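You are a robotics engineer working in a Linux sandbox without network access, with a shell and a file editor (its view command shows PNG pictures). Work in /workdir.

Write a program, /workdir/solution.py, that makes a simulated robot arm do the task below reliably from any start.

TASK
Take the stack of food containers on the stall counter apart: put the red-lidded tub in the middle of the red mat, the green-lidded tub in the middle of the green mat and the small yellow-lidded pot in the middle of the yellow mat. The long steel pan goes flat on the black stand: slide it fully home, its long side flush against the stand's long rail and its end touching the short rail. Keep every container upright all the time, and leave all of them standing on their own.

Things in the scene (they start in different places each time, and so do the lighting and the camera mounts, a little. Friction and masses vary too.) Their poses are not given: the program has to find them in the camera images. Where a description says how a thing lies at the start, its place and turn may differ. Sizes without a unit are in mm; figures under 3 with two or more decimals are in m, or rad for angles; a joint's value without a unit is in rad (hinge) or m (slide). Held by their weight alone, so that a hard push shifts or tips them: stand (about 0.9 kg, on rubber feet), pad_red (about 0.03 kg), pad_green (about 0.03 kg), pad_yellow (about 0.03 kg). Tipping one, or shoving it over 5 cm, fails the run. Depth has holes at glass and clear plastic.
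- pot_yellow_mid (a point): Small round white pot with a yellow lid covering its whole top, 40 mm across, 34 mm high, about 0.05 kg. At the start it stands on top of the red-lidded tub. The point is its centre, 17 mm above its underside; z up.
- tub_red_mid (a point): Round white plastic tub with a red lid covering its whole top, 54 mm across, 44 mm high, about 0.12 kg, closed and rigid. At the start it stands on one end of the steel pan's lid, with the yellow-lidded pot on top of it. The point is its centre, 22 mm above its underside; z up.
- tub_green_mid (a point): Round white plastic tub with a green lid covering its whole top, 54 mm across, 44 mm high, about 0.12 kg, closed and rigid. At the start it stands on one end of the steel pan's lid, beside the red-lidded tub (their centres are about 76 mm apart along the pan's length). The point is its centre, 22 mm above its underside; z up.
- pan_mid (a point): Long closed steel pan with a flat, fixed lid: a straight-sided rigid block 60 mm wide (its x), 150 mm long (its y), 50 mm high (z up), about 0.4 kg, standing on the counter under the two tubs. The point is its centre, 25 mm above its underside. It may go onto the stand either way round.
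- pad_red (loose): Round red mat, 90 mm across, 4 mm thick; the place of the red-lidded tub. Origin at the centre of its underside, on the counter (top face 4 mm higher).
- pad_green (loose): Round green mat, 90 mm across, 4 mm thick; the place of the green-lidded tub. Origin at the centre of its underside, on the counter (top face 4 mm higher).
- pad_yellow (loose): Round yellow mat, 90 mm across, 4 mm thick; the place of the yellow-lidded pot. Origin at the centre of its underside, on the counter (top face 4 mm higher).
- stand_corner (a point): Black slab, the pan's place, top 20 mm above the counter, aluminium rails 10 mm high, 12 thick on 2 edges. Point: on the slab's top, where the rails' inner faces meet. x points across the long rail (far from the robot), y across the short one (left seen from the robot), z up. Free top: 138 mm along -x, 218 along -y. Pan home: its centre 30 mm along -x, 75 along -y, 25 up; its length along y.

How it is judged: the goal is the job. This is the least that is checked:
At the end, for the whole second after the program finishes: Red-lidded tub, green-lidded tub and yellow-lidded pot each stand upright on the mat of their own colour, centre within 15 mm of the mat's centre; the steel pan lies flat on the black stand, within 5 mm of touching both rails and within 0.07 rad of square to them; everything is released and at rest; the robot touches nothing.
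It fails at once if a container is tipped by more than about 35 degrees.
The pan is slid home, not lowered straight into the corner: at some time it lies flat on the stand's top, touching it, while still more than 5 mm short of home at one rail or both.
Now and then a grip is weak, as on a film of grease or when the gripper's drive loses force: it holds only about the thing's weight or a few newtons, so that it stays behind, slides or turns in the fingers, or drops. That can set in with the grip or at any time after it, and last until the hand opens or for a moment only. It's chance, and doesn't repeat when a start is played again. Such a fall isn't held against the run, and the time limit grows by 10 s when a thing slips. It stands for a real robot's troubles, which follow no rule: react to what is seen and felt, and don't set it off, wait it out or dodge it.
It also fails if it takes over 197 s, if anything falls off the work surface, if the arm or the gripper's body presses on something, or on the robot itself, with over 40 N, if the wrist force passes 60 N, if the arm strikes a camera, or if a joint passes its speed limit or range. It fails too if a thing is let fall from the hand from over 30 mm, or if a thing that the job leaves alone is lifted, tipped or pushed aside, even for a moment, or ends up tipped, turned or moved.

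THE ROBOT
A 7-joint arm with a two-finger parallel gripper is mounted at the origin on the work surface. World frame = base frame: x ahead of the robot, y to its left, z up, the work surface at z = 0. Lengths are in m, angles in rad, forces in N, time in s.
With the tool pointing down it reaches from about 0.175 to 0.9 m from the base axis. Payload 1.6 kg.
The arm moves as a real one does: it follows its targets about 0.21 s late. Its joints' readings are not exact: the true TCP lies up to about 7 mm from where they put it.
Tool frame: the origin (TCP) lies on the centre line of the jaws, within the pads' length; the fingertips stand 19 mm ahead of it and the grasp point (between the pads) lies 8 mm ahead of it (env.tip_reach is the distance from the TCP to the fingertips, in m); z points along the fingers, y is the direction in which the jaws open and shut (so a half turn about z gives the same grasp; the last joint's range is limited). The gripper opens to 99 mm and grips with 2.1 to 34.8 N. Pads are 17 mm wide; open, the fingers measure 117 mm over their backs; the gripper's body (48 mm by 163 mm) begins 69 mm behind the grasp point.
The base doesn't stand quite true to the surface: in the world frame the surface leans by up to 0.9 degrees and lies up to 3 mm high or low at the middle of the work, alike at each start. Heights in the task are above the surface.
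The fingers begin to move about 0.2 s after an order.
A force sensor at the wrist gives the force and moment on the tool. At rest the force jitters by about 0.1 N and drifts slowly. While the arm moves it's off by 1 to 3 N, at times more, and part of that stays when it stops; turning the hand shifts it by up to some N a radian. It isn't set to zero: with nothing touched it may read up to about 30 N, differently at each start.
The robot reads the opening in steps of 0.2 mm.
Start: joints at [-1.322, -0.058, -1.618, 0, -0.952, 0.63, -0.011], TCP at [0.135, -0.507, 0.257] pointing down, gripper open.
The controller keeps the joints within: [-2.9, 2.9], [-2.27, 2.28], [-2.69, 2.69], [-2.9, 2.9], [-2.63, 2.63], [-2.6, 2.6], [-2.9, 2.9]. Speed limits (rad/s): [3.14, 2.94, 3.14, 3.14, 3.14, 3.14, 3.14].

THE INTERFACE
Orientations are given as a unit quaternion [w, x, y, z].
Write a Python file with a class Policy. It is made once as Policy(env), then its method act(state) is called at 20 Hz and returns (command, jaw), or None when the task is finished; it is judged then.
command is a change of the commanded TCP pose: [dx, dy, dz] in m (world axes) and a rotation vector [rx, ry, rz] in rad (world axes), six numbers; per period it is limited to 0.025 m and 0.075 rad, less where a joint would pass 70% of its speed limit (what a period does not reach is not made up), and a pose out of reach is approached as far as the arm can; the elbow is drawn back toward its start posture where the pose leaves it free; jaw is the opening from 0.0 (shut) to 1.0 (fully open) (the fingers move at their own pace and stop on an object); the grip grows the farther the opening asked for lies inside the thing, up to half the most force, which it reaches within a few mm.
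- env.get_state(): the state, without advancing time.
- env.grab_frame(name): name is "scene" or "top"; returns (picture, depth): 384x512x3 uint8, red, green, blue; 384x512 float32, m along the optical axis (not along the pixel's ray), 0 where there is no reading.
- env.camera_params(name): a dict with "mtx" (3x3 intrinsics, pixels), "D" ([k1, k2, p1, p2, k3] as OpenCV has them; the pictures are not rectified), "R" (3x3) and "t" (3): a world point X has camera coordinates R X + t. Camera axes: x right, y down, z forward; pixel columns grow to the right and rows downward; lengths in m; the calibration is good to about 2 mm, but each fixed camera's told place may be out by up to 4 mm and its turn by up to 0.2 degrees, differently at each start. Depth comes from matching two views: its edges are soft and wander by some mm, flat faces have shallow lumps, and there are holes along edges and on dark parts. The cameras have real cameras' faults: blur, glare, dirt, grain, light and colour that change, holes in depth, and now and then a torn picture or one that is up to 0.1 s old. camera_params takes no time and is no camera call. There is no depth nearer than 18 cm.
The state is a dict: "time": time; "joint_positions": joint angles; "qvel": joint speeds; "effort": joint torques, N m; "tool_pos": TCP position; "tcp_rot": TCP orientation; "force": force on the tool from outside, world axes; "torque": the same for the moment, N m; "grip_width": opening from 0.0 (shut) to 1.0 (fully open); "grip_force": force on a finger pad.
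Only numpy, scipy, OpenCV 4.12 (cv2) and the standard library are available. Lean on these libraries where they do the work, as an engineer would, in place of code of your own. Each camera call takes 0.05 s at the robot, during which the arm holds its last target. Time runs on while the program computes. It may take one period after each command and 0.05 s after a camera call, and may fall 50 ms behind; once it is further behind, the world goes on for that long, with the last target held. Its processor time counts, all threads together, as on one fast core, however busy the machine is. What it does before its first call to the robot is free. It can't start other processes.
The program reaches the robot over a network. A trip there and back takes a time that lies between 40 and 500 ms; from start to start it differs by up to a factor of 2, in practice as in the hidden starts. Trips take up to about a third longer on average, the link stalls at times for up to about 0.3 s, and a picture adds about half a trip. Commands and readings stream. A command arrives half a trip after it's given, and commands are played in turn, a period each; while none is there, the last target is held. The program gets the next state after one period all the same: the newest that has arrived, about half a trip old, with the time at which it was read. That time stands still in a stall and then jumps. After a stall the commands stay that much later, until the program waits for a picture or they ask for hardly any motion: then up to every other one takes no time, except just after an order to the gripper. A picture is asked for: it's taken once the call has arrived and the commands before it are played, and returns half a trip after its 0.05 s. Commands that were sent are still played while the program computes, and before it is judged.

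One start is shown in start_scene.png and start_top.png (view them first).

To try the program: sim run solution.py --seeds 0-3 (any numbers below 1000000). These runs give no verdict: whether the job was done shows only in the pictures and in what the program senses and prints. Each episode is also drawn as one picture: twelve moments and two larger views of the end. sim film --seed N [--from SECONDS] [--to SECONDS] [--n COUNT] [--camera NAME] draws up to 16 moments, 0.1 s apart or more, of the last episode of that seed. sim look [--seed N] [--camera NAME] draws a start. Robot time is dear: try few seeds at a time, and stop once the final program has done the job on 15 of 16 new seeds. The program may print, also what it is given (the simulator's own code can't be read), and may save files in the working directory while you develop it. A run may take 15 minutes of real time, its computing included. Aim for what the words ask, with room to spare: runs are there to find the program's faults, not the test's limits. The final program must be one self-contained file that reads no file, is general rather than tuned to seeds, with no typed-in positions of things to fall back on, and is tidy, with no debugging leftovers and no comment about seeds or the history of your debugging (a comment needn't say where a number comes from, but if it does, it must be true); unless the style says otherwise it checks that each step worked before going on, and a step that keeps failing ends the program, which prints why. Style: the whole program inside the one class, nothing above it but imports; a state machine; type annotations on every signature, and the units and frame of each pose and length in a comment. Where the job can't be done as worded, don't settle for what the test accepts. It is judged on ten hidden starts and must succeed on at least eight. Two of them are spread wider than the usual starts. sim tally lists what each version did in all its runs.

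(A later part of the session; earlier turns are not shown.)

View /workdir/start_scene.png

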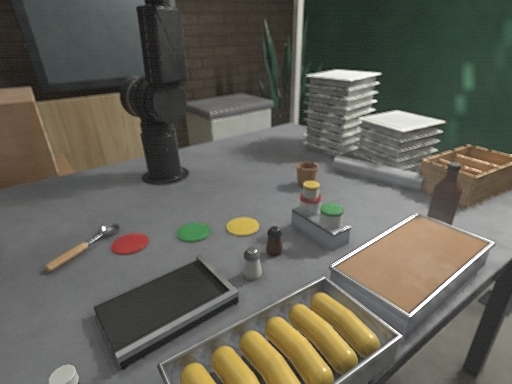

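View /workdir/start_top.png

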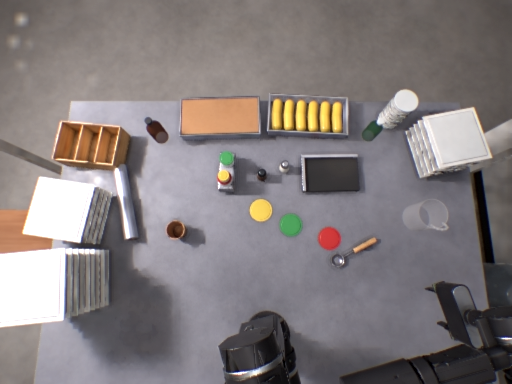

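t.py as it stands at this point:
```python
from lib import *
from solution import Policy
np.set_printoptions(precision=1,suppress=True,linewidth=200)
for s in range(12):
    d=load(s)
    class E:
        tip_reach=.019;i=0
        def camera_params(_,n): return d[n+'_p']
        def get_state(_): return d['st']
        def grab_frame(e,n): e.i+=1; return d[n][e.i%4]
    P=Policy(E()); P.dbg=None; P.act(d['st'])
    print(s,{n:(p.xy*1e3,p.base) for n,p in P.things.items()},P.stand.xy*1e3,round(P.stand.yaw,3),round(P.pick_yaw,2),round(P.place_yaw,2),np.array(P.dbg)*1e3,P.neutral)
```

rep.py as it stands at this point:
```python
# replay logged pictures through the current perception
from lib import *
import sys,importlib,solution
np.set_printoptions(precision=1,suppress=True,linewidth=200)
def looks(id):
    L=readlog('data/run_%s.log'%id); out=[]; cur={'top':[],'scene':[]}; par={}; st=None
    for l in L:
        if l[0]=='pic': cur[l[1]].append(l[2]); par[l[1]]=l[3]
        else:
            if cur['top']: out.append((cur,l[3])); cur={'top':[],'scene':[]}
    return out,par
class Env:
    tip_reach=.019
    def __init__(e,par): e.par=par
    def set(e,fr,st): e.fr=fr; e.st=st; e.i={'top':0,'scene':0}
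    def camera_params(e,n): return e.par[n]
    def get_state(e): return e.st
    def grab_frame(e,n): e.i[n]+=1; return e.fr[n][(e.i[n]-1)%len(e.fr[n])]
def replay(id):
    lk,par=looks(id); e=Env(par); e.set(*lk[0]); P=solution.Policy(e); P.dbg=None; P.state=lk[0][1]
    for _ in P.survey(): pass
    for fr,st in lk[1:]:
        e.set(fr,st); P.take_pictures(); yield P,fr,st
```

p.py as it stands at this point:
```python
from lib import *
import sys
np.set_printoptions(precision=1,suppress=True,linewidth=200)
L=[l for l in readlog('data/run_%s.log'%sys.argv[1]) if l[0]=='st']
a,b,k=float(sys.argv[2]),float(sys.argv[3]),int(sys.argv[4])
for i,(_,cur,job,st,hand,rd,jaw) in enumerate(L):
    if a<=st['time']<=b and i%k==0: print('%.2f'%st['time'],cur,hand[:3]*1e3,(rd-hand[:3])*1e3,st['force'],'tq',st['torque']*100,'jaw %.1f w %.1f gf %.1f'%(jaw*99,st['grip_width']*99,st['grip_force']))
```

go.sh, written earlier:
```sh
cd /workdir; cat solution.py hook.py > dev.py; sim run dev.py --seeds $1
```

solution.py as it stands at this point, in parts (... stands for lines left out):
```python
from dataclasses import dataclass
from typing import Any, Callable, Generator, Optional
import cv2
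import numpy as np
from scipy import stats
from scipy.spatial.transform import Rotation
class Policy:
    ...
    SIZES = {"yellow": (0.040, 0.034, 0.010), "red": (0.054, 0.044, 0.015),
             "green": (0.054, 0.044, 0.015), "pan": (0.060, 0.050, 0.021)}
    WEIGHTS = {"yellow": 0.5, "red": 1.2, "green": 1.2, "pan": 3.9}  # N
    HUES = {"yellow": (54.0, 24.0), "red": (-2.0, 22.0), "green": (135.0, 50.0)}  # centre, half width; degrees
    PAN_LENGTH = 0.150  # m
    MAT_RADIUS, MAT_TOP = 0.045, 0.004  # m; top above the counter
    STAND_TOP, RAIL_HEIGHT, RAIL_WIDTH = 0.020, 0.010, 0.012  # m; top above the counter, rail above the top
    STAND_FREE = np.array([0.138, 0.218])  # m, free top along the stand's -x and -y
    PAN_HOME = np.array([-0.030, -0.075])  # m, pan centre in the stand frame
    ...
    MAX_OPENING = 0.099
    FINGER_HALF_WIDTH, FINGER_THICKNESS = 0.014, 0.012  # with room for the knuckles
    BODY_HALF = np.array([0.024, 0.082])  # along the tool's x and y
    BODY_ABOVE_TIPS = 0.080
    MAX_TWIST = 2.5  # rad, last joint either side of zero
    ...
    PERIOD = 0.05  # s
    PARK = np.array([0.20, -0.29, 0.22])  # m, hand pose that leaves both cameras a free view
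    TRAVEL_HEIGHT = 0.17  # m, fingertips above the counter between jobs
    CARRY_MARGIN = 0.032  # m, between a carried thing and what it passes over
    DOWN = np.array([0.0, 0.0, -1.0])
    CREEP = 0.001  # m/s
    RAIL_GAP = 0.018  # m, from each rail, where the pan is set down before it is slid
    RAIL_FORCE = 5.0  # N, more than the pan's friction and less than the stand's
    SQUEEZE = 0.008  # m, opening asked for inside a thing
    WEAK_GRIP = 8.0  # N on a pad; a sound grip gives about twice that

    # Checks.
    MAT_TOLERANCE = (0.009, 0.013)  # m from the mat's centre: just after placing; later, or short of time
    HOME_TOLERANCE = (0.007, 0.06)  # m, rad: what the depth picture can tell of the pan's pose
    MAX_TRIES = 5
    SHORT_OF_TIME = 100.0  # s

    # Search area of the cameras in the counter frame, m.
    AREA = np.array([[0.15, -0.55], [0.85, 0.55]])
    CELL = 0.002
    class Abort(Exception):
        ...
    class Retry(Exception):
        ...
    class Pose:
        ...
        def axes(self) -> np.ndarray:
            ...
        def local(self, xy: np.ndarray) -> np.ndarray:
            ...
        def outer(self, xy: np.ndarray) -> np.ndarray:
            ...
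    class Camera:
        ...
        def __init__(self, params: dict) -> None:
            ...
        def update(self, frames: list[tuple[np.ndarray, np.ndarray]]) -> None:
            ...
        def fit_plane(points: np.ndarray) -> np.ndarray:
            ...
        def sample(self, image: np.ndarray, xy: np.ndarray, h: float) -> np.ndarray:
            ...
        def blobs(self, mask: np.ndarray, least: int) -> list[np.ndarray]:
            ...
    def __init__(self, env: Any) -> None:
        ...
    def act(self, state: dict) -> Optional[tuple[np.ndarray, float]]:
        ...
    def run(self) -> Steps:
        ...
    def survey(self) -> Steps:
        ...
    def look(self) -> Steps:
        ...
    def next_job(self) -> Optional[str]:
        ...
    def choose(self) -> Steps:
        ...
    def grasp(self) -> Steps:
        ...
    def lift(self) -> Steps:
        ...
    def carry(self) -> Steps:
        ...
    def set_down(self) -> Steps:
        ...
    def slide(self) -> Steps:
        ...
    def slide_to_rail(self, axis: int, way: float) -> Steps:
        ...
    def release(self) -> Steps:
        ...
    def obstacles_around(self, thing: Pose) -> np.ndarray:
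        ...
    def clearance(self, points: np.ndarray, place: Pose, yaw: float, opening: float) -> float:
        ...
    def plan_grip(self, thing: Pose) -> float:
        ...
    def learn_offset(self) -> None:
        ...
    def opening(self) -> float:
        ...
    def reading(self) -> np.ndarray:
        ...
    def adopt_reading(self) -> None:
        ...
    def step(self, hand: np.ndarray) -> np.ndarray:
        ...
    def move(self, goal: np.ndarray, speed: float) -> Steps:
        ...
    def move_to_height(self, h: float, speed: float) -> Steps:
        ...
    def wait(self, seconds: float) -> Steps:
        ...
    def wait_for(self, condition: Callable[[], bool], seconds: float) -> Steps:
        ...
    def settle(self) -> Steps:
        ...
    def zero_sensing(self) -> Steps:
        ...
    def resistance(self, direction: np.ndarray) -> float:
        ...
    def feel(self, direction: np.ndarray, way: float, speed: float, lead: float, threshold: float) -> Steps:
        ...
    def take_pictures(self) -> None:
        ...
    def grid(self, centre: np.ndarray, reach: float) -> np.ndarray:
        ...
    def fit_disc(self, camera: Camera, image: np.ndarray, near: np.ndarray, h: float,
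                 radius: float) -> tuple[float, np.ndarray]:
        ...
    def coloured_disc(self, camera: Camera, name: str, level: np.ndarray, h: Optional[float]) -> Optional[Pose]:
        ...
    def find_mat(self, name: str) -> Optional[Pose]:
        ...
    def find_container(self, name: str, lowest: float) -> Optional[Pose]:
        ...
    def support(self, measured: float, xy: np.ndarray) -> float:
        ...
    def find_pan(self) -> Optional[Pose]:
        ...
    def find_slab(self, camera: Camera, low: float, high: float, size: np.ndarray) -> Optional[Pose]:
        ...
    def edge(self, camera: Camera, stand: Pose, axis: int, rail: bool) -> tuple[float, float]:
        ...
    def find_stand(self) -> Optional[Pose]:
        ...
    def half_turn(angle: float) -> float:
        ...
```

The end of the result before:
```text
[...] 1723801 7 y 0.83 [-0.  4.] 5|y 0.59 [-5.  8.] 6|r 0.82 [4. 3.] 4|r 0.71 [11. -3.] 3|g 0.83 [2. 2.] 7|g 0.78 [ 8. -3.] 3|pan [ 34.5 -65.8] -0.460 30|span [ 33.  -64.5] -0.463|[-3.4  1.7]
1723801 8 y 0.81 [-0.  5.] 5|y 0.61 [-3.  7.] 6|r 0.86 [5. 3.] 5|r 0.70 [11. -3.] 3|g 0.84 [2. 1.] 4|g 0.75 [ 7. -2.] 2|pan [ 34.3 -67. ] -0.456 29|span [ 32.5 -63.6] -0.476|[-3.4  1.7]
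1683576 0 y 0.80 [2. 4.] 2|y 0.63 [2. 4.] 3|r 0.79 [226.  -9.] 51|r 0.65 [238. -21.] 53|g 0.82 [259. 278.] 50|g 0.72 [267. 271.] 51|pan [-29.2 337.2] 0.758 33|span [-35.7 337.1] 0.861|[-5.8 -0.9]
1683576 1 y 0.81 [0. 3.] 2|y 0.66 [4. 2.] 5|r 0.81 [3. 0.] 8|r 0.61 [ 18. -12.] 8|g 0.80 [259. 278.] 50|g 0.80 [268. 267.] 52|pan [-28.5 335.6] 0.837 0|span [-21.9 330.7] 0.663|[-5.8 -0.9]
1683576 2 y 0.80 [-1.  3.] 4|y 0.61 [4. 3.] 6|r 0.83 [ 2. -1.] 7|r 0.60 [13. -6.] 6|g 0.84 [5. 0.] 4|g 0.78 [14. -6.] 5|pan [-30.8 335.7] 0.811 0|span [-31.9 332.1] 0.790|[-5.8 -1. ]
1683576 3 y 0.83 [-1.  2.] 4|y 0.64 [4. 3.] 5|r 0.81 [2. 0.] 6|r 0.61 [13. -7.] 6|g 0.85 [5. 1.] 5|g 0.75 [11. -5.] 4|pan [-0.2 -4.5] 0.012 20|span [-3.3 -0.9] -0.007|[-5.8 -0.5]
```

```bash
cd /workdir; sed -i 's/HOME_TOLERANCE = (0.007, 0.06)/HOME_TOLERANCE = (0.007, 0.08)/' solution.py; python3 t.py | cut -c 1-150; bash go.sh 3,5,9,11
```

```text
0 {'yellow': (array([617.1, 175.9]), 0.094), 'green': (array([658.3, 110.1]), 0.05)} [ 640.4 -125.2] -0.235 3.32 3.32 [1000.    30.7   80. ] 3.1302242
1 {'yellow': (array([ 611.8, -164.1]), 0.094), 'green': (array([ 599.7, -241.2]), 0.05)} [588.9 413. ] 0.146 2.09 2.09 [  35.1 1000.    80. ] 3.130230
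2 {'yellow': (array([ 592.1, -199.6]), 0.094), 'green': (array([ 603.5, -124.3]), 0.05)} [671.4 296.3] -0.04 2.79 2.79 [1000.    69.3   80. ] 3.130224
3 {'yellow': (array([ 694.1, -164.3]), 0.094), 'green': (array([ 637.7, -214.3]), 0.05)} [659.3 237.2] 0.117 2.97 2.97 [38.3 32.5 80. ] 3.130225481954
4 {'yellow': (array([651.2, 176.5]), 0.094), 'green': (array([575.3, 187.6]), 0.05)} [ 622.2 -144.6] 0.138 3.32 3.32 [56.6 44.7 80. ] 3.13022004183717
5 {'yellow': (array([575.1, 193. ]), 0.094), 'green': (array([568.8, 265.9]), 0.05)} [ 668.5 -157.1] 0.245 2.62 2.62 [30.4 33.5 80. ] 3.13023581432609
6 {'yellow': (array([678.8, 168. ]), 0.094), 'green': (array([649. , 240.1]), 0.05)} [ 610.8 -168. ] 0.243 2.09 2.09 [69.9 36.4 80. ] 3.13022813797391
7 {'yellow': (array([ 504.2, -295.8]), 0.094), 'green': (array([ 546.2, -237.8]), 0.05)} [692.4 198.8] -0.023 2.09 2.09 [32.9 91.1 80. ] 3.13023834534
8 {'yellow': (array([629.1, 317.7]), 0.094), 'green': (array([666. , 253.4]), 0.05)} [ 607.6 -163.2] -0.152 2.79 2.79 [32.7 54.3 80. ] 3.1302206985036
9 {'yellow': (array([ 598.6, -111. ]), 0.094), 'green': (array([533.2, -73.5]), 0.05)} [651.4 229.7] 0.167 2.97 2.97 [1000.    37.6   80. ] 3.13021259
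10 {'yellow': (array([ 609.4, -264. ]), 0.094), 'green': (array([ 584.2, -337.7]), 0.05)} [623.  289.3] 0.127 1.92 1.92 [30.6 48.6 80. ] 3.13022060712
11 {'yellow': (array([487.2, 309.5]), 0.094), 'green': (array([570.8, 309.6]), 0.05)} [ 556.  -213.5] -0.109 3.32 3.32 [1000.    72.9   80. ] 3.130242
seed 3: ran (106.11 s, 0.64 s of it while the program computed)
  peaks (forces smoothed over 0.04 s; joint_speed as a share of its limit): {'wrist_N': 16.88, 'joint_speed': 0.45}
  printed:
    ID 1697923
    1.6 survey y:[ 284.4 -363.8]@94 g:[ 182.9 -177.4]@50 off [0. 0.] stand [659.2 237.3] 0.118
    3.9 choose yellow yaw 2.97 2.97 room [1000.    32.4   80. ]
    19.3 set_down w 39.6 gf 17.4 dh 0.1
    24.9 look y:[0.4 2.5]@4 r:[332.7  72.1]@50 g:[ 183.7 -178.1]@50 p:[  34.9 -355. ]@33 yaw -1.018 off [0.3 1.7] stand [659.2 237.3] 0.118
    26.8 choose red yaw 3.84 3.84 room [30.7 93.  94. ]
    43.0 set_down w 53.6 gf 17.4 dh -1.0
    47.7 look y:[1.5 2.8]@4 r:[ 2.5 -4. ]@4 g:[ 183.  -178.6]@50 p:[  29.8 -354.5]@10 yaw -0.894 off [3.1 0.2] stand [659.2 237.3] 0.118
    49.4 choose green yaw 3.14 3.14 room [30.9 81.7 94. ]
    64.1 set_down w 53.6 gf 17.4 dh -0.5
    69.3 look y:[-0.7  2.2]@4 r:[ 3. -5.]@4 g:[1.5 0.5]@4 p:[  30.5 -351.2]@0 yaw -0.989 off [3.1 0.4] stand [659.2 237.3] 0.118
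    71.0 choose pan yaw 3.84 4.83 room [41.3 17.1 99. ]
    86.4 set_down w 59.9 gf 17.4 dh 0.3
    98.9 slide [-0.9 -1.6]
    104.6 look y:[1.3 1.8]@4 r:[ 2.4 -3.5]@4 g:[ 4.2 -1.3]@4 p:[-1.6  0.8]@20 yaw 0.012 off [3.1 0.4] stand [659.2 237.3] 0.118
    Done after 104.6 s
seed 5: ran (115.22 s, 0.58 s of it while the program computed)
  peaks (forces smoothed over 0.04 s; joint_speed as a share of its limit): {'wrist_N': 16.51, 'joint_speed': 0.68}
  printed:
    ID 1718922
    2.0 survey y:[213.1 -63.3]@94 g:[127.7 289.3]@50 off [0. 0.] stand [ 668.6 -157.1] 0.244
    4.9 choose yellow yaw 3.84 3.84 room [31.3 37.8 80. ]
    19.2 set_down w 39.6 gf 17.4 dh -0.4
    25.2 look y:[0.1 1.4]@4 r:[143.5 377.9]@50 g:[127.2 291.3]@50 p:[-80.4 470.3]@35 yaw -0.249 off [-0.4  0.5] stand [ 668.6 -157.1] 0.244
    27.3 choose red yaw 4.36 4.36 room [31.7 54.3 94. ]
    44.6 set_down w 53.6 gf 17.4 dh -0.6
    49.6 look y:[-0.2  0.5]@4 r:[ 3.5 -4.6]@4 g:[128.1 290. ]@50 p:[-80.7 469.4]@0 yaw -0.200 off [2.5 0.8] stand [ 668.6 -157.1] 0.244
    52.0 choose green yaw 3.49 3.49 room [1000.    80.6   94. ]
    68.2 set_down w 53.6 gf 17.4 dh -0.7
    73.6 look y:[-1.8  2.5]@4 r:[ 3.1 -2.3]@4 g:[2.3 0.7]@4 p:[-82.4 465.3]@0 yaw -0.113 off [2.5 0.7] stand [ 668.6 -157.1] 0.244
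    75.9 choose pan yaw 1.70 1.81 room [1000.    67.1   99. ]
    95.3 set_down w 60.1 gf 17.3 dh -0.5
    108.3 slide [-1.1  1.6]
    113.7 look y:[-1.7  0.4]@4 r:[ 3.4 -2.7]@4 g:[1.8 1. ]@4 p:[3.2 3.2]@20 yaw -0.062 off [2.5 0.7] stand [ 668.6 -157.1] 0.244
    Done after 113.7 s
seed 9: ran (100.82 s, 0.53 s of it while the program computed)
  peaks (forces smoothed over 0.04 s; joint_speed as a share of its limit): {'wrist_N': 16.71, 'joint_speed': 0.44}
  printed:
    ID 1691435
    1.6 survey y:[ 191.3 -325.4]@94 g:[ 84. 133.]@50 off [0. 0.] stand [651.4 229.6] 0.167
    3.8 choose yellow yaw 2.97 2.97 room [58.1 35.5 80. ]
    18.1 set_down w 39.6 gf 17.4 dh -0.4
    23.5 look y:[3.6 4.8]@4 r:[ 166.7 -110.8]@50 g:[ 84.2 132.7]@50 p:[ -64.1 -242. ]@39 yaw 0.897 off [0.6 3.6] stand [651.4 229.6] 0.167
    25.1 choose red yaw 2.79 2.79 room [36.4 69.  94. ]
    40.2 set_down w 53.6 gf 17.4 dh -0.4
    45.1 look y:[3.7 4.2]@4 r:[3.6 4.1]@4 g:[ 84.5 132.5]@50 p:[ -64.5 -240.2]@0 yaw 0.908 off [2.1 5.7] stand [651.4 229.6] 0.167
    46.7 choose green yaw 2.79 2.79 room [1000.    52.1   94. ]
    60.6 set_down w 53.6 gf 17.4 dh -0.1
    65.4 look y:[2.9 4.5]@4 r:[2.9 3.9]@4 g:[2.4 2.6]@4 p:[ -62.8 -240.5]@0 yaw 0.916 off [2.8 7. ] stand [651.4 229.6] 0.167
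    66.8 choose pan yaw 2.65 1.74 room [  31.6 1000.    99. ]
    82.2 set_down w 59.9 gf 17.4 dh -0.3
    93.9 slide [ 0.2 -4. ]
    99.4 look y:[3.7 4.5]@4 r:[2.8 4.5]@4 g:[0.9 2.4]@4 p:[0.6 0.4]@20 yaw 0.040 off [2.8 7. ] stand [651.4 229.6] 0.167
    Done after 99.4 s
seed 11: ran (14.92 s, 0.19 s of it while the program computed)
  peaks (forces smoothed over 0.04 s; joint_speed as a share of its limit): {'wrist_N': 1.48, 'joint_speed': 0.54}
  printed:
    ID 1725814
    1.5 survey y:[ 396.9 -589.2]@94 g:[ 30.1 172.5]@50 off [0. 0.] stand [ 556.3 -213.3] -0.111
    3.7 choose yellow yaw 3.14 3.14 room [ 0.  81.9 60. ]
    Stopped in state grasp: the arm does not reach its target
seed 3 drawn, picture: /workdir/pics/film_24_3.png
seed 5 drawn, picture: /workdir/pics/film_24_5.png
seed 9 drawn, picture: /workdir/pics/film_24_9.png
seed 11 drawn, picture: /workdir/pics/film_24_11.png
4 run
```

```bash
cd /workdir; cat > fin.py <<'E'
from rep import *
rows=[]
for id in sys.argv[1:]:
    for P,fr,st in replay(id): pass
    S=P.stand; u=np.arange(.03,-.11,-.0005); v=np.arange(.03,-.2,-.0005)
    g=S.outer(np.dstack(np.meshgrid(u,v,indexing='ij')))
    t=[]
    for cam,n,h in ((P.top,'top',.07),(P.scene,'scene',.07),(P.scene,'scene',.03)):
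        im=np.median([f[0] for f in fr[n]],0)
        a=np.dstack([cam.sample(im[...,k],g,h) for k in (2,1,0)]).astype(np.uint8).copy()
        for x in (60,180):
            for y in (60,135,210,285,360): cv2.circle(a,(y,x),2,(0,0,255),-1)
        t.append(a)
    rows.append(np.hstack(t))
cv2.imwrite('pics/a.png',np.vstack(rows))
E
python3 fin.py 1697923 1718922 1691435 1683576; python3 p.py 1718922 94.5 109.5 5 | cut -d' ' -f1-40
```

View /workdir/pics/a.png

```text
94.67 set_down [ 642.  -259.6   40.7] [ 0.1 -0.1  1.9] [ 1.4 -6.6 -5.8] tq [-35.3 -10.4  22. ] jaw 52.0 w 60.1 gf 17.3
94.92 set_down [ 642.  -259.6   39.7] [ 0.1 -0.1  2. ] [ 1.3 -6.8 -6. ] tq [-36.2  -9.7  22.6] jaw 52.0 w 60.1 gf 17.3
95.16 set_down [ 642.  -259.6   39.1] [ 0.1 -0.1  2. ] [ 1.1 -7.  -4.8] tq [-33.6  -4.1  21.5] jaw 52.0 w 60.1 gf 17.3
95.33 slide [ 642.2 -259.5   40.5] [-0.1 -0.2  0.5] [ 0.4 -6.3 -0.5] tq [-27.9  23.3  21.5] jaw 52.0 w 60.1 gf 17.3
95.62 slide [ 643.7 -259.2   40.5] [-1.4 -0.7  0.4] [-0.8 -5.3  6.1] tq [-20.3  58.9  17.2] jaw 52.0 w 60.1 gf 17.3
95.90 slide [ 645.2 -258.8   40.5] [-2.7 -1.1  0.4] [-0.2 -5.8  2.7] tq [-25.6  42.5  18.6] jaw 52.0 w 60.1 gf 17.3
96.17 slide [ 646.3 -258.5   40.5] [-3.  -1.5  0.4] [-0.4 -7.1  4.1] tq [-46.1  51.4  20.3] jaw 52.0 w 60.1 gf 17.3
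96.33 slide [ 647.2 -258.3   40.5] [-3.  -1.5  0.4] [-0.6 -7.1  4. ] tq [-48.2  49.5  21.1] jaw 52.0 w 60.1 gf 17.3
96.64 slide [ 648.6 -257.9   40.5] [-2.8 -1.5  0.4] [-0.6 -7.2  3.9] tq [-48.9  50.3  20.9] jaw 52.0 w 60.1 gf 17.3
96.89 slide [ 649.9 -257.6   40.5] [-2.9 -1.5  0.4] [-0.7 -7.3  3.8] tq [-48.6  51.2  21.6] jaw 52.0 w 60.1 gf 17.3
97.17 slide [ 651.  -257.3   40.5] [-2.8 -1.5  0.4] [-0.5 -7.   3.9] tq [-46.9  50.3  20.5] jaw 52.0 w 60.1 gf 17.3
97.41 slide [ 652.4 -257.    40.5] [-2.9 -1.5  0.4] [-0.8 -6.9  4.1] tq [-47.2  50.9  20.8] jaw 52.0 w 60.1 gf 17.3
97.65 slide [ 653.3 -256.8   40.5] [-2.7 -1.5  0.4] [-0.8 -7.2  4. ] tq [-48.1  51.5  20.4] jaw 52.0 w 60.1 gf 17.3
97.92 slide [ 654.8 -256.4   40.5] [-2.8 -1.5  0.4] [-0.6 -7.2  4. ] tq [-47.5  51.2  19.4] jaw 52.0 w 60.1 gf 17.3
98.03 slide [ 655.5 -256.2   40.5] [-3.1 -1.6  0.4] [-0.9 -7.1  4. ] tq [-48.6  52.3  20.5] jaw 52.0 w 60.1 gf 17.3
98.38 slide [ 656.7 -255.9   40.5] [-2.7 -1.5  0.4] [-0.6 -7.   4.1] tq [-47.4  50.3  20.6] jaw 52.0 w 60.1 gf 17.3
98.64 slide [ 657.8 -255.7   40.5] [-2.9 -1.5  0.4] [-0.8 -7.3  3.5] tq [-47.9  49.8  20. ] jaw 52.0 w 60.1 gf 17.3
98.91 slide [ 658.5 -255.5   40.5] [-3.  -1.5  0.4] [-2.5 -7.7  4.8] tq [-50.8  65.8  31.5] jaw 52.0 w 60.1 gf 17.2
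99.13 slide [ 655.1 -256.3   40.5] [ 0.6 -0.7  0.4] [-5.6 -8.2  6.4] tq [-51.3  98.8  51.7] jaw 52.0 w 60.1 gf 17.1
99.35 slide [ 655.1 -256.3   40.5] [ 1.3 -0.7  0.4] [-5.1 -8.6  6.2] tq [-59.1  91.6  47.9] jaw 52.0 w 60.1 gf 17.1
99.60 slide [ 654.9 -255.7   40.5] [ 1.5 -1.3  0.4] [ 0.9 -8.2  2.5] tq [-65.3  25.9  37.7] jaw 52.0 w 60.1 gf 17.2
99.91 slide [ 654.6 -254.3   40.5] [ 1.6 -2.5  0.4] [ 1.7 -8.4  3.5] tq [-71.2   8.1  31.8] jaw 52.0 w 60.1 gf 17.3
100.17 slide [ 654.3 -253.1   40.5] [ 1.7 -3.4  0.4] [ 2.4 -8.3  3.7] tq [-66.1  -5.9  28.5] jaw 52.0 w 60.1 gf 17.3
100.33 slide [ 654.2 -252.7   40.5] [ 1.5 -3.5  0.5] [ 2.5 -8.4  4. ] tq [-68.9  -5.5  25.5] jaw 52.0 w 60.1 gf 17.3
100.58 slide [ 653.8 -251.2   40.5] [ 1.2 -3.5  0.4] [ 2.  -8.6  4. ] tq [-72.7   2.9  25.8] jaw 52.0 w 60.1 gf 17.3
100.91 slide [ 653.6 -250.4   40.5] [ 1.2 -3.5  0.4] [ 1.6 -8.7  4.2] tq [-76.2   7.2  26.6] jaw 52.0 w 60.1 gf 17.3
101.13 slide [ 653.4 -249.6   40.5] [ 1.1 -3.3  0.4] [ 1.5 -8.9  4. ] tq [-75.1   7.1  25.9] jaw 52.0 w 60.1 gf 17.3
101.29 slide [ 653.1 -248.5   40.5] [ 1.2 -3.6  0.4] [ 2.  -8.7  4. ] tq [-75.2   6.3  27.1] jaw 52.0 w 60.1 gf 17.3
101.63 slide [ 652.9 -247.6   40.5] [ 1.2 -3.5  0.4] [ 1.5 -9.   4.1] tq [-77.    7.3  26.7] jaw 52.0 w 60.1 gf 17.3
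101.92 slide [ 652.7 -246.6   40.5] [ 1.2 -3.5  0.4] [ 1.8 -8.9  4.1] tq [-76.9   7.3  26.3] jaw 52.0 w 60.1 gf 17.3
102.17 slide [ 652.4 -245.3   40.5] [ 1.2 -3.5  0.5] [ 1.9 -8.8  3.8] tq [-76.1   6.   27.1] jaw 52.0 w 60.1 gf 17.3
102.42 slide [ 652.1 -244.3   40.5] [ 1.2 -3.5  0.5] [ 1.7 -8.8  4.2] tq [-75.2   7.7  26.8] jaw 52.0 w 60.1 gf 17.3
102.67 slide [ 651.8 -243.2   40.5] [ 1.1 -3.4  0.5] [ 1.8 -8.6  4. ] tq [-75.5   6.1  26.6] jaw 52.0 w 60.1 gf 17.3
102.91 slide [ 651.6 -242.2   40.5] [ 1.2 -3.5  0.5] [ 1.7 -8.8  4.1] tq [-76.7   7.3  26. ] jaw 52.0 w 60.1 gf 17.3
103.16 slide [ 651.3 -241.1   40.5] [ 1.1 -3.4  0.4] [ 1.7 -8.7  4.3] tq [-75.3   7.2  26. ] jaw 52.0 w 60.1 gf 17.3
103.42 slide [ 651.  -240.    40.5] [ 1.2 -3.5  0.4] [ 1.8 -8.7  4.3] tq [-75.1   7.   26.6] jaw 52.0 w 60.1 gf 17.3
103.65 slide [ 650.8 -239.1   40.5] [ 1.2 -3.5  0.5] [ 1.8 -8.6  4.1] tq [-75.9   7.4  26.6] jaw 52.0 w 60.1 gf 17.3
103.90 slide [ 650.5 -237.9   40.5] [ 1.2 -3.5  0.5] [ 1.7 -8.6  4. ] tq [-75.5   7.6  26. ] jaw 52.0 w 60.1 gf 17.3
104.10 slide [ 650.3 -237.    40.5] [ 1.2 -3.5  0.4] [ 1.6 -8.7  4.1] tq [-75.8   7.2  26.1] jaw 52.0 w 60.1 gf 17.3
104.38 slide [ 649.9 -235.7   40.5] [ 1.2 -3.5  0.5] [ 1.8 -8.7  4.1] tq [-75.5   7.4  26.3] jaw 52.0 w 60.1 gf 17.3
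104.62 slide [ 649.7 -234.8   40.5] [ 1.2 -3.5  0.5] [ 1.9 -8.7  4.2] tq [-76.2   6.7  26.2] jaw 52.0 w 60.1 gf 17.3
104.88 slide [ 649.5 -233.9   40.5] [ 1.2 -3.5  0.5] [  1.7 -10.7   3.8] tq [-114.9   12.8   30.2] jaw 52.0 w 60.1 gf 17.3
105.11 slide [ 650.4 -237.3   40.5] [ 0.4 -0.   0.5] [  2.6 -12.7   2.8] tq [-143.8   -9.    34.1] jaw 52.0 w 60.1 gf 17.3
105.33 slide [ 650.4 -237.3   40.5] [0.2 0.6 0.5] [  2.1 -12.7   3.1] tq [-146.7   -4.2   36.3] jaw 52.0 w 60.1 gf 17.2
105.67 slide [ 650.4 -237.3   40.5] [0.2 0.9 0.4] [ 1.6 -8.1  5.5] tq [-65.9  16.4  23.5] jaw 63.0 w 60.1 gf 17.3
105.92 slide [ 650.4 -237.3   40.5] [0.2 0.9 0.4] [ 1.4 -7.7  5.3] tq [-59.8  16.1  20.7] jaw 63.0 w 60.1 gf 17.3
106.13 slide [ 650.4 -237.3   40.5] [0.2 0.9 0.3] [ 2.  -7.1 -1.2] tq [-40.4 -17.1  21.5] jaw 63.0 w 60.7 gf 0.0
106.33 slide [ 651.8 -237.    40.5] [-2.1  0.9 -1. ] [ 1.4 -6.9 -1.3] tq [-36.2 -12.   21.8] jaw 63.0 w 62.9 gf 0.0
106.58 slide [ 653.  -236.7   40.5] [-3.5  0.1 -1.1] [ 1.4 -6.8 -1.2] tq [-37.1 -11.8  22. ] jaw 63.0 w 62.9 gf 0.0
106.86 slide [ 654.  -236.4   40.5] [-3.1 -1.  -0.3] [ 1.3 -6.8 -1.6] tq [-36.1 -13.1  22.2] jaw 63.0 w 62.9 gf 0.0
107.08 slide [ 655.2 -236.1   40.5] [-3.  -1.3 -0.1] [ 0.6 -7.5 -1.5] tq [-51.3   1.1  22.9] jaw 63.0 w 62.9 gf 0.5
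107.36 slide [ 656.2 -235.9   40.5] [-2.8 -1.1 -0.1] [ 0.5 -7.9 -1.7] tq [-54.3   2.7  23.8] jaw 63.0 w 62.9 gf 0.5
107.62 slide [ 657.1 -235.6   40.5] [-3.1 -1.1 -0.1] [-2.6 -9.6 -0.5] tq [-89.4  59.3  23.8] jaw 63.0 w 63.1 gf 2.1
107.92 slide [ 653.6 -236.5   40.5] [ 1.4  0.3 -0.1] [-3.3 -8.8 -0.3] tq [-76.   73.5  19.4] jaw 63.0 w 63.1 gf 2.4
108.08 slide [ 653.6 -236.5   40.5] [ 2.4  0.7 -0.1] [-3.6 -8.6  0.2] tq [-70.6  77.6  19.7] jaw 63.0 w 63.1 gf 2.5
108.38 release [ 653.6 -236.5   40.5] [2.2 1.1 0.5] [ 1.3 -6.6 -1.6] tq [-35.3 -11.4  21.5] jaw 84.0 w 62.9 gf 0.0
108.60 release [ 653.6 -236.5   40.5] [1.4 0.6 0.3] [ 1.1 -6.8 -1.6] tq [-36.7 -11.4  21.8] jaw 84.0 w 62.9 gf 0.0
108.90 release [ 653.6 -236.5   40.5] [0.4 0.1 0.1] [ 1.2 -6.9 -1.5] tq [-35.9 -11.5  21.9] jaw 84.0 w 66.0 gf 0.0
109.14 release [ 653.6 -236.5   54. ] [  0.2  -0.  -13.5] [ 1.4 -6.8 -1.4] tq [-36.4 -11.4  20.8] jaw 84.0 w 83.8 gf 0.0
109.41 release [ 653.6 -236.5   95.6] [  0.1  -0.  -55. ] [ 1.4 -6.8 -1.4] tq [-37.9 -11.8  22. ] jaw 84.0 w 84.0 gf 0.0
```

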